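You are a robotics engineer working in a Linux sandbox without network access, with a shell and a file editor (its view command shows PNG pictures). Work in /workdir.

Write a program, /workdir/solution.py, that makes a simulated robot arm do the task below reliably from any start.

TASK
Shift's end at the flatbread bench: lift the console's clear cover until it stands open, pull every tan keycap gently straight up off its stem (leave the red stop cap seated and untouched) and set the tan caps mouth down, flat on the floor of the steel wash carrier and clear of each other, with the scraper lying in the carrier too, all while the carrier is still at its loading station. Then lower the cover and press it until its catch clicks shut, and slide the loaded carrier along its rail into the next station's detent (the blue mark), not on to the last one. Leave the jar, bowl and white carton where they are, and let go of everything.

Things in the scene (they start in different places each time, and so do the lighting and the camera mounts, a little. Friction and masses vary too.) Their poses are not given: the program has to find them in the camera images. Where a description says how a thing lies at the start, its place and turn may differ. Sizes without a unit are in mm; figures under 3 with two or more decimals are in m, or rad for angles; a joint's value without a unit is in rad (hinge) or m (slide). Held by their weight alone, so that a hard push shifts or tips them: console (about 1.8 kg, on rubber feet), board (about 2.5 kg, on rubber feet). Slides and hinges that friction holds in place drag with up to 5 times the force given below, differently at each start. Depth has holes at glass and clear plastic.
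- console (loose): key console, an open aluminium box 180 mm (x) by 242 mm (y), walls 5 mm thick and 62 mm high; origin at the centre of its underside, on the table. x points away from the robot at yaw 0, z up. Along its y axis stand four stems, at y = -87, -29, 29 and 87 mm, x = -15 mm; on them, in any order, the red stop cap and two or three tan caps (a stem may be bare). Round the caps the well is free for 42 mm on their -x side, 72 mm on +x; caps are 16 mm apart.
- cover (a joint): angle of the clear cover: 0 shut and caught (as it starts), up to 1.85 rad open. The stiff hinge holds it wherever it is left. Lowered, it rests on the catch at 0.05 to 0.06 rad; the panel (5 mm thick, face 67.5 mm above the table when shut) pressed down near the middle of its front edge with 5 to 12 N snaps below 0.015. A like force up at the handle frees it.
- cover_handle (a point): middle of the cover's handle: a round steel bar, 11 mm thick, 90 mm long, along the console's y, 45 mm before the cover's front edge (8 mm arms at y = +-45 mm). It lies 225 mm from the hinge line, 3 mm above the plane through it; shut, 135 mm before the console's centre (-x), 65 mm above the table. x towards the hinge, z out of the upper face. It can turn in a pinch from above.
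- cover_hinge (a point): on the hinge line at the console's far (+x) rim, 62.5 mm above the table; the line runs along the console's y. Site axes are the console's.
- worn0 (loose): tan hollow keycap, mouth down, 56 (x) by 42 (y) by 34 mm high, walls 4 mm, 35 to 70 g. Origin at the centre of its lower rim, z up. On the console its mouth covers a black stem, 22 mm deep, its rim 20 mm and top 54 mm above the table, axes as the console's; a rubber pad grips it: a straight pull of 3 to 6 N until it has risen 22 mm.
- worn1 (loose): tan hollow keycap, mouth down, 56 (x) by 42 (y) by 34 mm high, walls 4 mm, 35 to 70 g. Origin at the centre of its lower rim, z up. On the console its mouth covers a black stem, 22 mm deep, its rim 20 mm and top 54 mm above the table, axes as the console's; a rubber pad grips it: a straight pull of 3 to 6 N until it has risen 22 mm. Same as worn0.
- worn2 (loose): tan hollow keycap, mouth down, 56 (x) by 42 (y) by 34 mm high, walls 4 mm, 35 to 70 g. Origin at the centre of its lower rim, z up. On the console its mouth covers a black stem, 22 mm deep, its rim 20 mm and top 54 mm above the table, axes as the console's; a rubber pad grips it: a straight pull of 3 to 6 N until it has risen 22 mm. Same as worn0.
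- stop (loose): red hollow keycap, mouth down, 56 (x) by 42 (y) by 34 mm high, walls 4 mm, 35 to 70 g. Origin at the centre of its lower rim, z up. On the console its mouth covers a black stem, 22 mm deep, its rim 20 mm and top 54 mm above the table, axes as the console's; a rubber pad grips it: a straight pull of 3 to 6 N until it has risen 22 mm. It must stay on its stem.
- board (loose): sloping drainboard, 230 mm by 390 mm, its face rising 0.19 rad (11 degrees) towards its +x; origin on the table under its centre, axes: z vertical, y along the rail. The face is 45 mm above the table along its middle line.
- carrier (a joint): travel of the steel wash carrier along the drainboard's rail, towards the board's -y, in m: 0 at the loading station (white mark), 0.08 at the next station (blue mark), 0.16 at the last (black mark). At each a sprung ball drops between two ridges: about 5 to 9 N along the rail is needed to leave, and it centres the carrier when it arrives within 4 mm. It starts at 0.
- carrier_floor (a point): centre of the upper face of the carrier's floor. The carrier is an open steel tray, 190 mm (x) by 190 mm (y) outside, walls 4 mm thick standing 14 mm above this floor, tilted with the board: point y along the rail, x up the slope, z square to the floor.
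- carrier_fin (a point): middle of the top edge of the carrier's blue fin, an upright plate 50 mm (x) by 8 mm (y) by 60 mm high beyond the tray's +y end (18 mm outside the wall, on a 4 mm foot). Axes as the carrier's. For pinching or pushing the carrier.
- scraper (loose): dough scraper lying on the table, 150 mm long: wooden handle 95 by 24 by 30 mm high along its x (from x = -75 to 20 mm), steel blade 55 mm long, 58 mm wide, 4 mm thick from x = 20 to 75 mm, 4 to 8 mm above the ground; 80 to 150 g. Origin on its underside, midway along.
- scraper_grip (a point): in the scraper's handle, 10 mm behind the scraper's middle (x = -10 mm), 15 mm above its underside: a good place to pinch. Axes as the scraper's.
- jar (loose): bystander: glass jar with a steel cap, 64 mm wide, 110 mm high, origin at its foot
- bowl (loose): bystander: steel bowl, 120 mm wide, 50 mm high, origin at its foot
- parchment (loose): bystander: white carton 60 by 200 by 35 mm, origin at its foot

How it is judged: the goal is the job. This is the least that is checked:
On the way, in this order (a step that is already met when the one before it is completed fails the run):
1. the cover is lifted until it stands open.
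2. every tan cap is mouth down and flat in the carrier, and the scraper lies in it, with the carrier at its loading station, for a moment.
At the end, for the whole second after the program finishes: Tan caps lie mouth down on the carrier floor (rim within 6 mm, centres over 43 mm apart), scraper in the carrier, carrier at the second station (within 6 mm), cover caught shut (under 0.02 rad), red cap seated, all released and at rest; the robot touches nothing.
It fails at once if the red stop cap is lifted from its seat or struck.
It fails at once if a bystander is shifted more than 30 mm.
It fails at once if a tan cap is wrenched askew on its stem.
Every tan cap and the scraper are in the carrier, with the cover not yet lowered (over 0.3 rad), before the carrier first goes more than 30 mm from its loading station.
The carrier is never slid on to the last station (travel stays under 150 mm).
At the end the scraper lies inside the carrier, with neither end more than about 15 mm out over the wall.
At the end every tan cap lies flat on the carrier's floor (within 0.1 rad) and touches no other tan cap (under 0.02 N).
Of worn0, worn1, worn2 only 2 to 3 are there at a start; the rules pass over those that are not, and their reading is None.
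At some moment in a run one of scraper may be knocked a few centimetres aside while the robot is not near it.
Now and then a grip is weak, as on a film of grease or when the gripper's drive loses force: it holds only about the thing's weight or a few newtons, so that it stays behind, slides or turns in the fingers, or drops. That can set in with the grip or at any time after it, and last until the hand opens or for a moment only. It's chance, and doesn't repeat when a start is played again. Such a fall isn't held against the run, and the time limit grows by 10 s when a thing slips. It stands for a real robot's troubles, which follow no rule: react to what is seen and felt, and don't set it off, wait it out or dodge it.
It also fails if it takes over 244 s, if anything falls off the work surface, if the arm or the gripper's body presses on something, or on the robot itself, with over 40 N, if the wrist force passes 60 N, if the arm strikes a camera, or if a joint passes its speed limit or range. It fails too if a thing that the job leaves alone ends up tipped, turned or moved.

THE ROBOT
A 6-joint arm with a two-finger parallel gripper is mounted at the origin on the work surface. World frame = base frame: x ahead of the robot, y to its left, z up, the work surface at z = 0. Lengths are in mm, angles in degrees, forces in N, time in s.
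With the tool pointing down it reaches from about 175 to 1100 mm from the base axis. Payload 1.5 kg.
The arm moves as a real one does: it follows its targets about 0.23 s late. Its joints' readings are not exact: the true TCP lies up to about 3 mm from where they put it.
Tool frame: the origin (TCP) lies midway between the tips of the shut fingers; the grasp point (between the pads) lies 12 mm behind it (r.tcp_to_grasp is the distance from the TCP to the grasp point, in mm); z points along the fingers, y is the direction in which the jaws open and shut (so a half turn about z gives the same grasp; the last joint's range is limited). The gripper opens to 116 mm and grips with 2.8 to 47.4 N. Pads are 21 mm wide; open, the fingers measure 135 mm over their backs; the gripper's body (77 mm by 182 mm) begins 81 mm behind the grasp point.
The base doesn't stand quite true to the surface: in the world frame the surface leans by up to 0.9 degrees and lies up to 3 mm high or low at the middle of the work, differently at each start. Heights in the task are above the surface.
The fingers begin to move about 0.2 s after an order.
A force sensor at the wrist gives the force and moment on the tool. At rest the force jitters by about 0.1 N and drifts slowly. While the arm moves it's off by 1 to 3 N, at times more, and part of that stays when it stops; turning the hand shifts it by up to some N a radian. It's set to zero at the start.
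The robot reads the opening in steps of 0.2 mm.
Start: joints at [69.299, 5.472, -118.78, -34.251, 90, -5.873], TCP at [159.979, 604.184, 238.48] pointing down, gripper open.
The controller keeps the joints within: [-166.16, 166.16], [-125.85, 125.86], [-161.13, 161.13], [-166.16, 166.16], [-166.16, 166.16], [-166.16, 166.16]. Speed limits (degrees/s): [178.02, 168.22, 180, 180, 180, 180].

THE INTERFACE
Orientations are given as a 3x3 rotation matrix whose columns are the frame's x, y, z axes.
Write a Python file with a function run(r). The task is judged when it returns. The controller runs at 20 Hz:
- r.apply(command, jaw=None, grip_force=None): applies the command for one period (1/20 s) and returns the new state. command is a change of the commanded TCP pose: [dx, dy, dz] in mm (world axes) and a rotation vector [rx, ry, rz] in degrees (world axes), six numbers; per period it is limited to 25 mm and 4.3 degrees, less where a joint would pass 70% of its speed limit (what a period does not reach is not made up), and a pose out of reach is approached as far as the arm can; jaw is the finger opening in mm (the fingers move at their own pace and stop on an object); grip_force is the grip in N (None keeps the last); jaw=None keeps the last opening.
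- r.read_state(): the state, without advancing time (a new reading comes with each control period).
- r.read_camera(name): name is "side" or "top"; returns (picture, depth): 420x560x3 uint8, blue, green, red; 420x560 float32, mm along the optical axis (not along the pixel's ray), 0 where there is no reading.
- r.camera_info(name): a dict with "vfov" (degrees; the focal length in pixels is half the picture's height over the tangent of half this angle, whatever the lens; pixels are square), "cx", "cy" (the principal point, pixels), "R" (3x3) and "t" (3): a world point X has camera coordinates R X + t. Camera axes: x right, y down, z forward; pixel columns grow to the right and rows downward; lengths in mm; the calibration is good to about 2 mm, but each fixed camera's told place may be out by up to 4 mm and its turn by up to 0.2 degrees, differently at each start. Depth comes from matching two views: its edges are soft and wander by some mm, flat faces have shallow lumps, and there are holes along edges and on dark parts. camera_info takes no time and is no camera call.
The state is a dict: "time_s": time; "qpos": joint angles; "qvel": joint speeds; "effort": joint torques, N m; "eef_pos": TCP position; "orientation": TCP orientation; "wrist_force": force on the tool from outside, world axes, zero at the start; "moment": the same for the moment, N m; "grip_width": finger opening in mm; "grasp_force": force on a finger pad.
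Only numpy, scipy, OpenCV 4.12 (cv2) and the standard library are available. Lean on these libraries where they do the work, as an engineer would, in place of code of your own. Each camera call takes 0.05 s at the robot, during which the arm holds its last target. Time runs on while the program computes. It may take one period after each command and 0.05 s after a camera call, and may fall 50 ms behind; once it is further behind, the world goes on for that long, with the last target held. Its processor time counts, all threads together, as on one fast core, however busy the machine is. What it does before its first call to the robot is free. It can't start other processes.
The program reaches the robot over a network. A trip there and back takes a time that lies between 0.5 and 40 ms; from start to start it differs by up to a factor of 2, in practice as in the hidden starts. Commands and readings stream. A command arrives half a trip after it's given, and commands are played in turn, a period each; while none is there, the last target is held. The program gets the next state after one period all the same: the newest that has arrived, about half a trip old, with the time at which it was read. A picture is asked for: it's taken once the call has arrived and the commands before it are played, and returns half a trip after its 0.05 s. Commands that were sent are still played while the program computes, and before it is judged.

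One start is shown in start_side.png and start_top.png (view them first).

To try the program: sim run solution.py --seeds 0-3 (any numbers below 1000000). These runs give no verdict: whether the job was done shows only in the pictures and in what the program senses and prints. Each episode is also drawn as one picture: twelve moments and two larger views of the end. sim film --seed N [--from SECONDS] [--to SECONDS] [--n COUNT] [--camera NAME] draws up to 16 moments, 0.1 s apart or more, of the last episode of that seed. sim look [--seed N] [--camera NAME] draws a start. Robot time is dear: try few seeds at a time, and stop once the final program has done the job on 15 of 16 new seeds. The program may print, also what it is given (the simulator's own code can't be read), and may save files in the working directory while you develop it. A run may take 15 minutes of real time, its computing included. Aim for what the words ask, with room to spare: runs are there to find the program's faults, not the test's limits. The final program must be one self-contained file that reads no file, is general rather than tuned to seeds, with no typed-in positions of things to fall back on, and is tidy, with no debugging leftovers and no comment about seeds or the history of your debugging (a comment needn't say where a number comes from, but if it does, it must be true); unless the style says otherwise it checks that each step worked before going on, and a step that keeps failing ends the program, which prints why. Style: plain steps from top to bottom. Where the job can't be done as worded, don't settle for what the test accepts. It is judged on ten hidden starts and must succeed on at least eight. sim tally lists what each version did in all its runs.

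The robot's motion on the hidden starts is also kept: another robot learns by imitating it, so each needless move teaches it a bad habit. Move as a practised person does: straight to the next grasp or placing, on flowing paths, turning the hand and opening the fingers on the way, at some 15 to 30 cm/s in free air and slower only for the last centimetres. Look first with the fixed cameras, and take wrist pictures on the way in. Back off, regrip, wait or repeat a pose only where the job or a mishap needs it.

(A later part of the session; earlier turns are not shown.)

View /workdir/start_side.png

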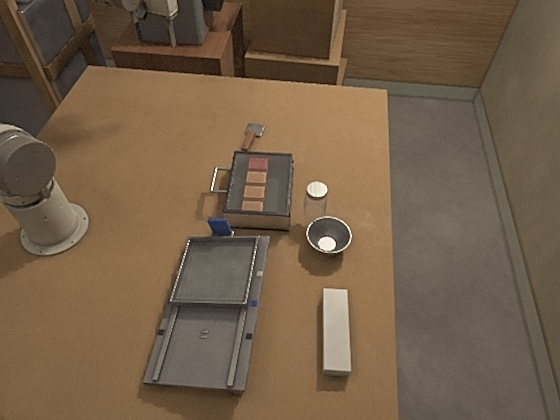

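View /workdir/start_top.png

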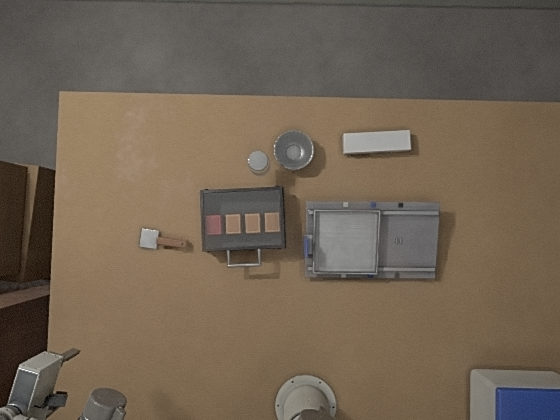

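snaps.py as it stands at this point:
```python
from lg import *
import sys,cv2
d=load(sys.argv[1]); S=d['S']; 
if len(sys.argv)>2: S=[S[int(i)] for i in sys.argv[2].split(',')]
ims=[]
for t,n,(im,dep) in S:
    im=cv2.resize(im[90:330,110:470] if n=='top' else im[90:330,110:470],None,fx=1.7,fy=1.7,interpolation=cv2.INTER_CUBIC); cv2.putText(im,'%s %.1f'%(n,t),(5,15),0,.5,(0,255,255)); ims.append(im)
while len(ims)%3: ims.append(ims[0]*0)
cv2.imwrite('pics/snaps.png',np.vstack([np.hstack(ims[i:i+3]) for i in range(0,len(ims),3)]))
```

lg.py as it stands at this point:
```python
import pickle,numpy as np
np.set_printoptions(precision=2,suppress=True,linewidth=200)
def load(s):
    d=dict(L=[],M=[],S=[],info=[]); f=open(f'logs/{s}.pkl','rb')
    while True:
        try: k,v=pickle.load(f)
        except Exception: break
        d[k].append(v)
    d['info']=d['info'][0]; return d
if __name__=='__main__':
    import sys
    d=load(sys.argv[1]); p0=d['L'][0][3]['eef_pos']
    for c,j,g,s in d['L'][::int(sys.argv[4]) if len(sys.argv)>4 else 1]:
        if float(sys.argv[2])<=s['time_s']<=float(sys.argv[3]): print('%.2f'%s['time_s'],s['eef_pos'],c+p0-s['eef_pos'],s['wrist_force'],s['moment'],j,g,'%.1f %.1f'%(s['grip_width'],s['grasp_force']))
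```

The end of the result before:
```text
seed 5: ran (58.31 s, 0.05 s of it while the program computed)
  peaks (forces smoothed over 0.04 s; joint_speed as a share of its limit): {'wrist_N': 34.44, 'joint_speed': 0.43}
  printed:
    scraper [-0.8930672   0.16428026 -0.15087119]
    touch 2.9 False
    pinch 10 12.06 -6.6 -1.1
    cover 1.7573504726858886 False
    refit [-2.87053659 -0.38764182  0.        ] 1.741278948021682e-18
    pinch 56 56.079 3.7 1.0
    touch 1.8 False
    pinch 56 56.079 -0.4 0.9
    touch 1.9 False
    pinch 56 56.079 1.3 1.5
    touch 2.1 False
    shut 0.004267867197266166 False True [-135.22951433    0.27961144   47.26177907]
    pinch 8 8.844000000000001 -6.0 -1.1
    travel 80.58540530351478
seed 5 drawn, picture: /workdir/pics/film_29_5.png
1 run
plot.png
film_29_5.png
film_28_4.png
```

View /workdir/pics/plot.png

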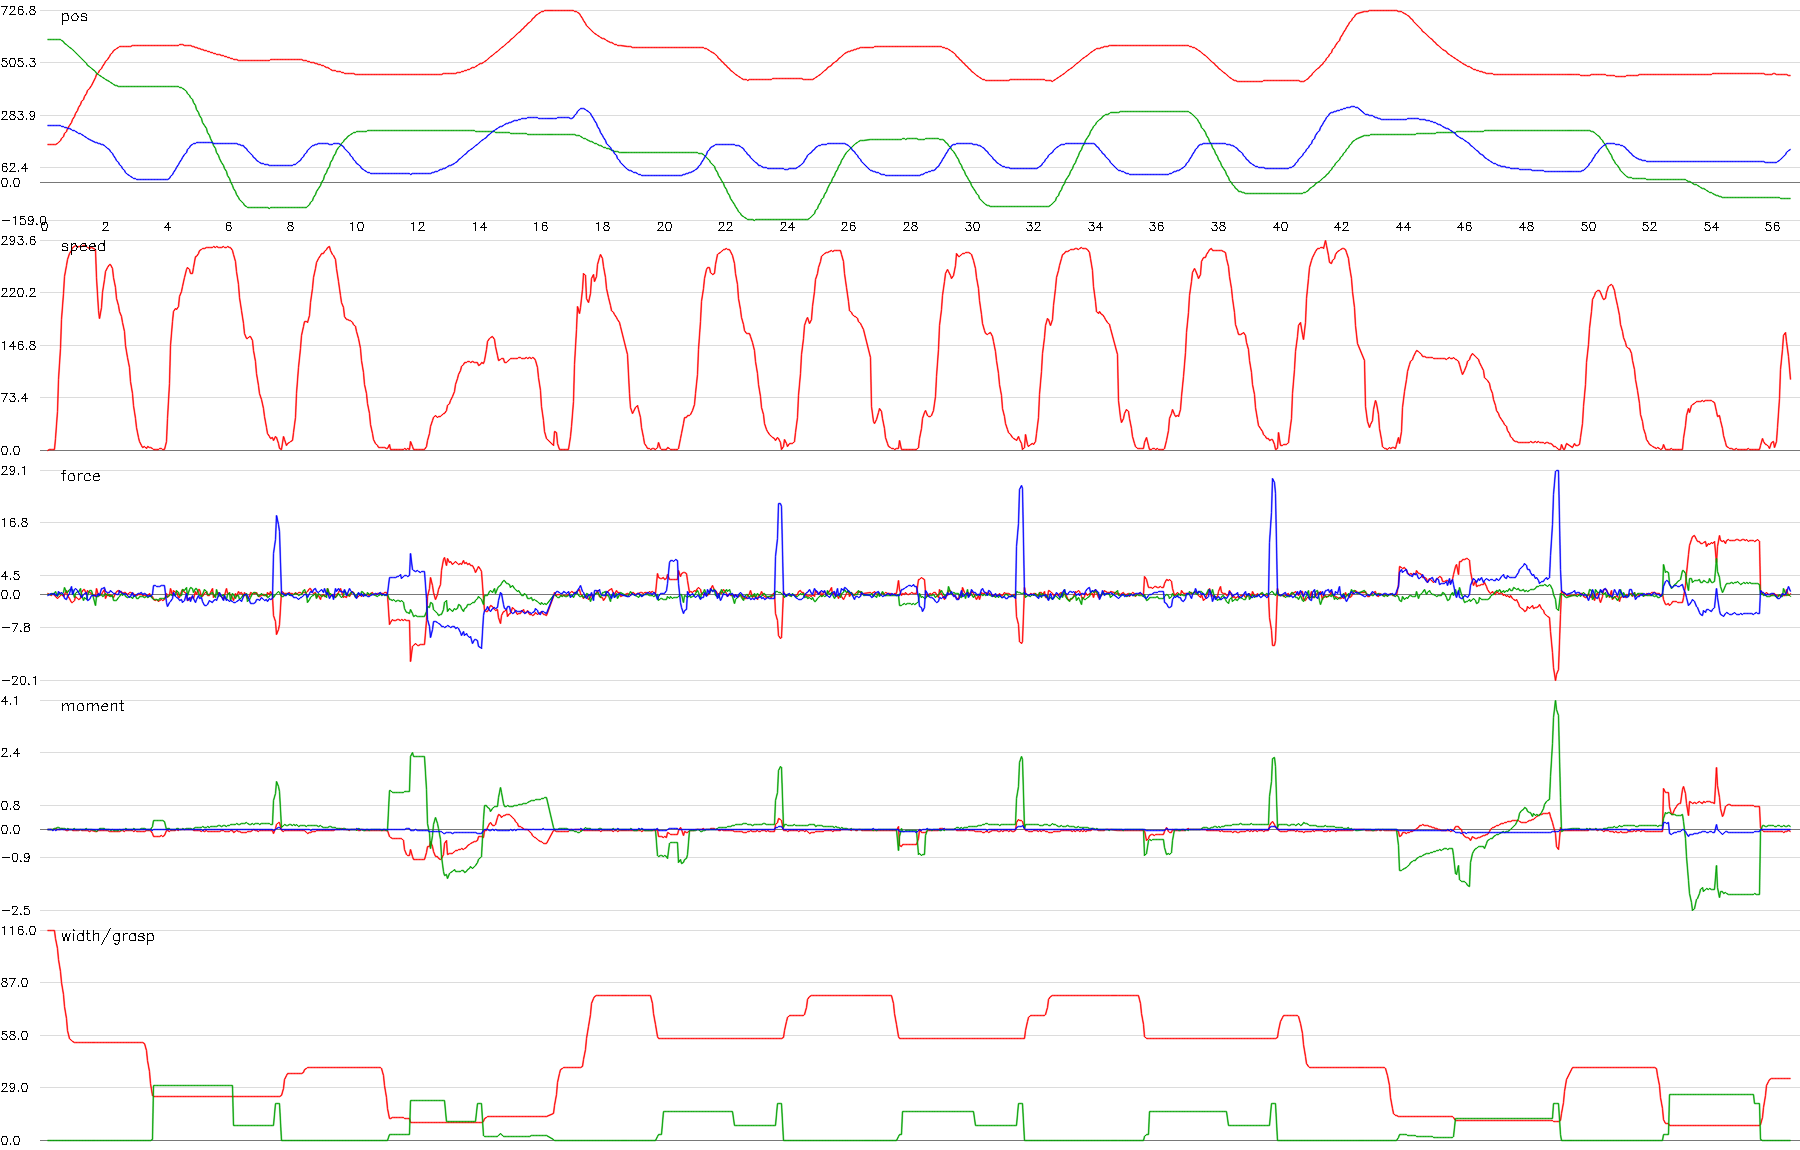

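View /workdir/pics/film_29_5.png

```bash
cd /workdir; python3 snaps.py 5; python3 lg.py 5 19.3 21.2; python3 lg.py 5 23.3 24.1;  python3 lg.py 5 52.3 56 2
```

View /workdir/pics/snaps.png

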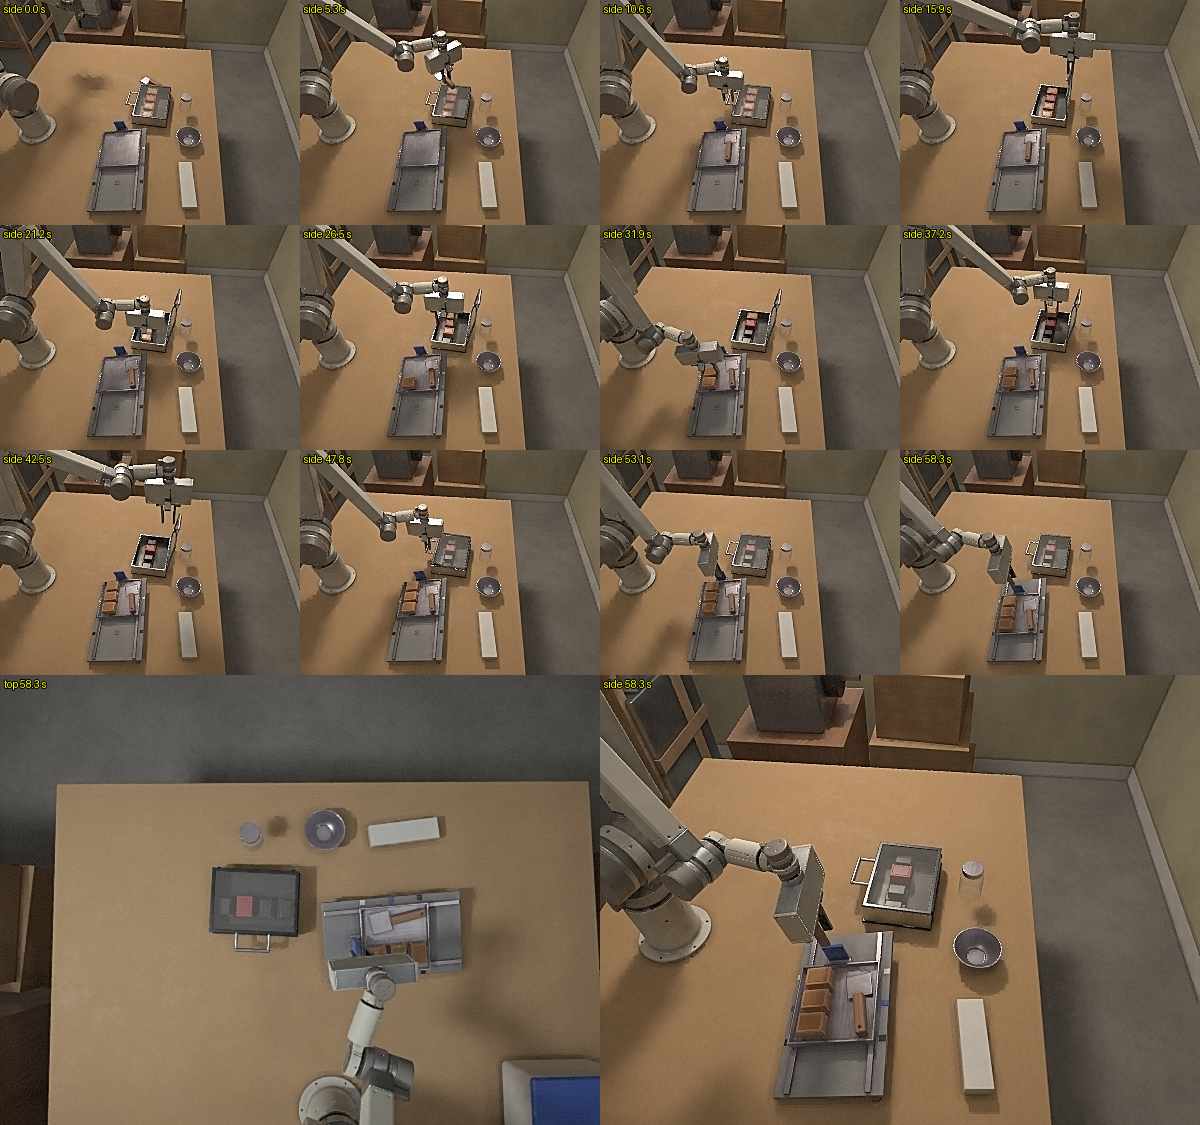

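```text
19.33 [569.9  124.67  40.31] [ -2.18  -0.4  -12.62] [ 0.01 -0.37 -0.17] [-0.03 -0.01  0.02] 80 20 80.0 0.0
19.38 [569.37 124.59  37.22] [-1.65 -0.32 -9.63] [ 0.27 -0.41  0.21] [-0.02 -0.01  0.01] 80 20 80.0 0.0
19.43 [568.83 124.55  34.44] [-1.11 -0.29 -6.85] [ 0.3  -0.63  0.3 ] [-0.04 -0.    0.02] 80 20 80.0 0.0
19.48 [568.39 124.55  32.21] [-0.67 -0.28 -4.62] [0.38 0.03 0.01] [-0.04 -0.    0.01] 80 20 80.0 0.0
19.53 [568.08 124.48  30.65] [-0.36 -0.21 -3.06] [ 0.38 -0.49 -0.39] [-0.05 -0.01  0.03] 80 20 80.0 0.0
19.58 [567.97 124.47  29.75] [-0.25 -0.21 -2.16] [ 0.18 -0.12 -0.21] [-0.02 -0.01  0.01] 80 20 80.0 0.0
19.63 [567.98 124.5   29.29] [-0.26 -0.23 -1.7 ] [ 0.45 -0.05 -0.04] [-0.02 -0.01  0.01] 0 3 80.0 0.0
19.68 [568.03 124.51  29.05] [-0.31 -0.25 -1.46] [0.45 0.05 0.19] [-0.03 -0.01  0.01] 0 3 80.0 0.0
19.73 [568.14 124.5   29.05] [-0.42 -0.24 -1.46] [ 0.23 -0.1   0.56] [-0.03 -0.02  0.02] 0 3 80.0 0.0
19.78 [568.19 124.5   28.99] [-0.47 -0.23 -1.39] [ 0.62 -0.28  0.11] [-0.03 -0.01  0.02] 0 3 80.0 0.0
19.83 [568.19 124.51  28.94] [-0.47 -0.25 -1.35] [ 0.35 -0.26  0.15] [-0.03 -0.02  0.01] 0 3 79.6 0.0
19.88 [568.17 124.48  28.86] [-0.45 -0.22 -1.27] [ 0.6  -0.23  0.09] [-0.03 -0.01  0.02] 0 3 75.6 0.0
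19.93 [568.1  124.48  28.77] [-0.38 -0.21 -1.17] [ 0.36 -0.39  0.35] [-0.03 -0.01  0.01] 0 3 69.9 0.0
19.98 [568.08 124.51  28.72] [-0.36 -0.25 -1.12] [ 0.27 -0.27  0.15] [-0.03 -0.01  0.01] 0 3 63.7 0.0
20.03 [568.24 124.53  28.74] [-0.52 -0.26 -1.15] [ 4.88 -0.07 -1.22] [ 0.02 -0.82  0.04] 0 3 57.3 2.0
20.08 [568.68 124.53  29.05] [-0.96 -0.27 -1.46] [ 4.07 -1.52 -0.59] [-0.23 -0.83 -0.02] 0 3 56.1 3.0
20.13 [568.74 124.58  29.08] [-1.02 -0.31 -1.49] [ 3.79 -0.98  0.25] [-0.23 -0.82 -0.02] 0 3 56.1 3.0
20.18 [568.77 124.55  29.11] [-0.02 -0.34 -1.51] [ 3.73 -1.06  0.1 ] [-0.23 -0.83 -0.02] 0 3 56.1 3.0
20.23 [568.74 124.55  29.08] [ 0.02 -0.34 -1.49] [ 3.84 -1.23  0.24] [-0.23 -0.83 -0.02] 0 16 55.9 16.0
20.28 [568.72 124.54  29.06] [ 0.04 -0.33 -1.46] [ 3.59 -1.21  0.27] [-0.23 -0.83 -0.02] 0 16 55.9 16.0
20.33 [568.74 124.56  29.07] [ 0.02 -0.35 -1.43] [ 3.81 -1.16  0.89] [-0.23 -0.84 -0.02] 0 16 55.9 16.0
20.38 [568.68 124.58  28.87] [ 0.08 -0.37 -0.99] [ 4.6  -0.54  2.56] [-0.1  -0.9   0.01] 0 16 55.9 16.0
20.43 [568.67 124.56  28.77] [ 0.09 -0.36 -0.33] [ 3.46 -0.85  7.44] [-0.13 -0.43  0.03] 0 16 55.9 16.0
20.48 [568.69 124.58  28.78] [ 0.07 -0.39  0.67] [ 3.57 -0.59  8.  ] [-0.14 -0.42  0.03] 0 16 55.9 16.0
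20.53 [568.67 124.59  28.75] [ 0.09 -0.43  2.13] [ 3.44 -0.93  8.02] [-0.15 -0.41  0.04] 0 16 55.9 16.0
20.58 [568.68 124.57  28.75] [ 0.08 -0.43  3.89] [ 3.39 -0.77  7.79] [-0.14 -0.42  0.03] 0 16 55.9 16.0
20.63 [568.66 124.55  28.74] [ 0.1  -0.43  5.85] [ 3.48 -0.8   8.1 ] [-0.14 -0.41  0.03] 0 16 55.9 16.0
20.68 [568.67 124.59  28.77] [ 0.1  -0.5   7.82] [ 3.47 -0.66  7.94] [-0.15 -0.41  0.03] 0 16 55.9 16.0
20.73 [568.62 124.56  28.83] [ 0.14 -0.5   9.76] [ 5.69 -0.51  2.44] [-0.04 -1.03  0.02] 0 16 55.9 16.0
20.78 [567.8  124.62  28.9 ] [ 0.97 -0.59 11.69] [ 4.26 -0.13 -1.9 ] [ 0.06 -0.93  0.01] 0 16 55.9 16.0
20.83 [566.79 124.56  29.45] [ 1.97 -0.55 13.14] [ 4.79  0.01 -3.17] [ 0.02 -1.06  0.01] 0 16 55.9 16.0
20.88 [566.82 124.54  31.29] [ 1.94 -0.56 13.29] [ 5.23 -1.83 -4.54] [-0.19 -1.03 -0.  ] 0 16 55.9 16.0
20.93 [567.01 124.6   33.54] [ 1.75 -0.65 13.05] [ 5.04 -0.34 -3.77] [-0.05 -0.94  0.01] 0 16 55.9 16.0
20.98 [567.19 124.59  35.81] [ 1.57 -0.67 13.  ] [ 4.9  -0.57 -3.45] [-0.08 -0.92 -0.  ] 0 16 55.9 16.0
21.03 [567.38 124.65  38.25] [ 1.39 -0.77 13.59] [ 3.35 -0.64  0.64] [-0.09 -0.78  0.  ] 0 16 55.9 16.0
21.08 [567.29 124.64  40.64] [ 1.47 -0.82 15.66] [ 0.35 -0.21 -0.22] [-0.04 -0.04  0.02] 0 16 55.9 16.0
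21.13 [567.29 124.65  43.13] [ 1.39 -1.08 19.53] [ 0.63 -0.65 -0.26] [-0.02 -0.02  0.01] 0 16 55.9 16.0
21.18 [567.42 124.66  45.9 ] [ 0.87 -1.97 25.13] [ 0.53 -0.46  0.16] [-0.03 -0.01  0.01] 0 16 55.9 16.0
23.33 [ 432.24 -158.74   72.67] [  3.81   0.49 -14.27] [-0.23  0.04 -0.68] [-0.05  0.15  0.01] 0 8 55.9 8.0
23.38 [ 432.09 -158.65   68.94] [  4.08   0.42 -11.16] [-0.06 -0.51 -0.53] [-0.05  0.17  0.01] 0 8 55.9 8.0
23.43 [ 432.11 -158.67   66.01] [ 4.18  0.45 -8.82] [ 0.71 -0.47 -1.03] [-0.04  0.15  0.01] 0 8 55.9 8.0
23.48 [ 432.06 -158.64   63.53] [ 4.34  0.44 -6.94] [-0.35  0.18 -0.74] [-0.02  0.19  0.01] 0 8 55.9 8.0
23.53 [ 432.43 -158.68   61.71] [ 4.09  0.5  -5.72] [-0.38  0.23 -1.17] [-0.04  0.18  0.01] 0 8 55.9 8.0
23.58 [ 433.24 -158.72   60.5 ] [ 3.4   0.55 -5.1 ] [-0.8  -0.57 -0.85] [-0.04  0.17  0.01] 0 8 55.9 8.0
23.63 [ 434.16 -158.71   59.63] [ 2.59  0.56 -4.82] [-0.76 -0.44 -0.79] [-0.04  0.15  0.  ] 0 8 55.9 8.0
23.68 [ 435.02 -158.65   58.96] [ 1.84  0.52 -4.75] [-0.48 -0.54 -1.  ] [-0.05  0.17  0.  ] 0 8 55.9 8.0
23.73 [ 435.69 -158.53   58.29] [ 1.28  0.42 -4.68] [-0.63 -0.32 -0.92] [-0.05  0.16  0.  ] 0 8 55.9 8.0
23.78 [ 436.14 -158.35   57.6 ] [ 0.95  0.25 -4.58] [-0.14 -0.33 -1.03] [-0.05  0.15  0.02] 0 8 55.9 8.0
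23.83 [ 436.46 -158.13   56.85] [ 0.75  0.05 -4.43] [ 0.35 -0.17 -1.02] [-0.06  0.15  0.02] 0 8 55.9 8.0
23.88 [ 436.68 -158.06   56.2 ] [ 0.63 -0.01 -4.38] [-4.56  0.78  8.8 ] [0.16 0.93 0.06] 0 8 55.9 8.0
23.93 [ 437.5  -158.34   56.24] [-0.9   0.27  0.45] [-6.2   0.57 13.03] [0.23 1.17 0.07] 68.87800000000001 20 55.9 20.0
23.98 [ 438.23 -158.72   56.33] [-1.64  0.65  0.36] [-9.73  0.53 21.26] [0.34 1.84 0.1 ] 68.87800000000001 20 55.9 20.0
24.03 [ 438.65 -158.96   56.43] [-2.06  0.89  0.27] [-10.32   0.5   21.32] [0.32 2.   0.11] 68.87800000000001 20 55.9 20.0
24.08 [ 438.66 -158.97   56.42] [-2.07  0.9   0.27] [-9.99  0.27 20.68] [0.3  1.94 0.1 ] 68.87800000000001 20 55.9 20.0
52.37 [453.31  12.78  88.45] [-0.6  -0.63 -1.76] [ 0.41 -0.32  0.15] [-0.06  0.12  0.  ] 0 3 40.0 0.0
52.47 [453.3   12.62  88.15] [-0.58 -0.47 -1.47] [ 0.26 -0.24 -0.07] [-0.07  0.12  0.  ] 0 3 39.6 0.0
52.57 [453.23  12.53  87.92] [-0.51 -0.38 -1.24] [ 0.15 -0.78  0.02] [-0.06  0.12  0.  ] 0 3 29.9 0.0
52.67 [453.17  12.53  87.76] [-0.45 -0.39 -1.08] [ 0.1  -0.35  0.18] [-0.06  0.12  0.01] 0 3 17.3 0.0
52.77 [453.16  12.88  87.7 ] [-0.44 -0.73 -1.02] [-2.26  5.16  2.91] [1.17 0.54 0.21] 0 3 9.2 3.0
52.87 [453.16  12.88  87.7 ] [-0.53  0.39 -1.  ] [-2.14  5.2   2.96] [1.16 0.53 0.21] 0 3 8.8 3.0
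52.97 [453.18  12.82  87.71] [-0.55  0.45 -1.01] [-2.12  1.4   1.53] [ 0.47  0.47 -0.14] 0 25 7.8 25.0
53.07 [453.15  12.79  87.71] [-0.48 -0.03 -1.02] [-1.69  2.4   1.97] [ 0.63  0.46 -0.09] 0 25 7.8 25.0
53.17 [453.18  12.78  87.71] [-0.3  -2.74 -1.05] [-1.83  3.14  1.89] [ 0.79  0.45 -0.06] 0 25 7.8 25.0
53.27 [453.18  12.74  87.72] [ 0.12 -8.24 -1.14] [-1.89  3.39  2.06] [ 0.83  0.45 -0.05] 0 25 7.8 25.0
53.37 [453.21  11.91  87.7 ] [  0.62 -14.25  -1.22] [-0.78  5.71  1.48] [ 1.34  0.25 -0.  ] 0 25 7.8 25.0
53.47 [453.43   7.8   87.69] [  0.92 -17.08  -1.3 ] [ 4.81  2.92 -0.75] [ 0.83 -0.83 -0.14] 0 25 7.8 25.0
53.57 [453.73   2.28  87.62] [  1.16 -18.49  -1.33] [11.35  3.66 -2.38] [ 0.88 -2.02 -0.15] 0 25 7.8 25.0
53.67 [453.9   -3.99  87.52] [  1.52 -19.15  -1.32] [13.56  2.89 -1.24] [ 0.84 -2.53 -0.14] 0 25 7.8 25.0
53.77 [454.13 -10.65  87.47] [  1.82 -19.43  -1.36] [12.9   3.21 -2.83] [ 0.82 -2.2  -0.12] 0 25 7.8 25.0
53.87 [454.54 -17.46  87.4 ] [  1.93 -19.56  -1.39] [12.44  3.41 -4.2 ] [ 0.87 -2.   -0.09] 0 25 7.8 25.0
53.97 [454.93 -24.3   87.32] [  2.08 -19.65  -1.41] [11.9   2.77 -5.04] [ 0.83 -1.81 -0.07] 0 25 7.8 25.0
54.07 [455.48 -31.14  87.22] [  2.06 -19.75  -1.39] [12.35  2.98 -4.2 ] [ 0.86 -1.88 -0.07] 0 25 7.8 25.0
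54.17 [456.02 -38.03  87.11] [  2.04 -19.7   -1.38] [11.94  2.9  -3.6 ] [ 0.87 -1.88 -0.08] 0 25 7.8 25.0
54.27 [456.57 -44.9   87.03] [  1.91 -18.37  -1.38] [12.27  2.71 -4.12] [ 0.86 -1.87 -0.07] 0 25 7.8 25.0
54.37 [457.11 -51.61  86.94] [  1.58 -14.38  -1.32] [12.47  2.98 -3.08] [ 0.84 -1.89 -0.08] 0 25 7.8 25.0
54.47 [457.53 -56.66  86.84] [ 1.2  -9.83 -1.23] [11.28  5.41 -0.71] [ 1.38 -1.81  0.02] 0 25 7.8 25.0
54.57 [457.89 -61.11  86.82] [ 0.85 -5.39 -1.21] [12.55  1.96 -4.82] [ 0.66 -1.94 -0.1 ] 0 25 7.8 25.0
54.67 [458.09 -63.61  86.79] [ 0.65 -2.89 -1.18] [12.74  0.88 -5.27] [ 0.48 -2.01 -0.12] 0 25 7.8 25.0
54.77 [458.14 -64.35  86.78] [ 0.6  -2.14 -1.17] [12.71  2.44 -4.28] [ 0.76 -2.01 -0.07] 0 25 7.8 25.0
54.87 [458.15 -64.59  86.77] [ 0.58 -1.9  -1.16] [12.74  2.61 -4.74] [ 0.78 -2.04 -0.09] 0 25 7.8 25.0
54.97 [458.2  -64.71  86.79] [ 0.53 -1.78 -1.18] [12.52  2.58 -4.52] [ 0.77 -2.03 -0.09] 0 25 7.8 25.0
55.07 [458.21 -64.76  86.8 ] [ 0.53 -1.74 -1.19] [12.74  2.75 -4.61] [ 0.77 -2.03 -0.09] 0 25 7.8 25.0
55.17 [458.15 -64.74  86.76] [ 0.58 -1.75 -1.15] [12.61  2.62 -4.61] [ 0.77 -2.04 -0.09] 0 25 7.8 25.0
55.27 [458.18 -64.76  86.79] [ 0.55 -1.73 -1.18] [12.78  2.51 -4.64] [ 0.77 -2.03 -0.09] 0 25 7.8 25.0
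55.37 [458.18 -64.77  86.78] [ 0.55 -1.73 -1.17] [12.65  2.66 -4.57] [ 0.77 -2.03 -0.09] 0 25 7.8 25.0
55.47 [458.15 -64.73  86.75] [ 0.58 -1.76 -1.14] [12.42  2.49 -4.49] [ 0.77 -2.03 -0.08] 0 25 7.8 25.0
55.57 [458.17 -64.77  86.77] [ 0.56 -1.72 -1.16] [12.54  2.45 -4.46] [ 0.77 -2.03 -0.09] 0 25 7.8 25.0
55.67 [458.18 -64.77  86.79] [ 0.55 -1.72 -1.18] [12.47  2.52 -4.42] [ 0.73 -2.02 -0.06] 34 20 8.0 20.0
55.77 [458.18 -64.78  86.77] [ 0.55 -1.71 -1.16] [12.76  2.54 -4.52] [ 0.73 -2.03 -0.06] 34 20 8.0 20.0
55.87 [457.96 -64.95  86.68] [ 0.77 -1.55 -1.07] [ 1.11 -0.05  0.89] [ 0.07 -0.06  0.01] 34 20 8.4 0.4
55.97 [456.96 -65.11  85.7 ] [ 1.77 -1.38 -0.09] [ 0.02 -0.28  0.49] [-0.05  0.13  0.01] 34 20 18.1 0.0
```

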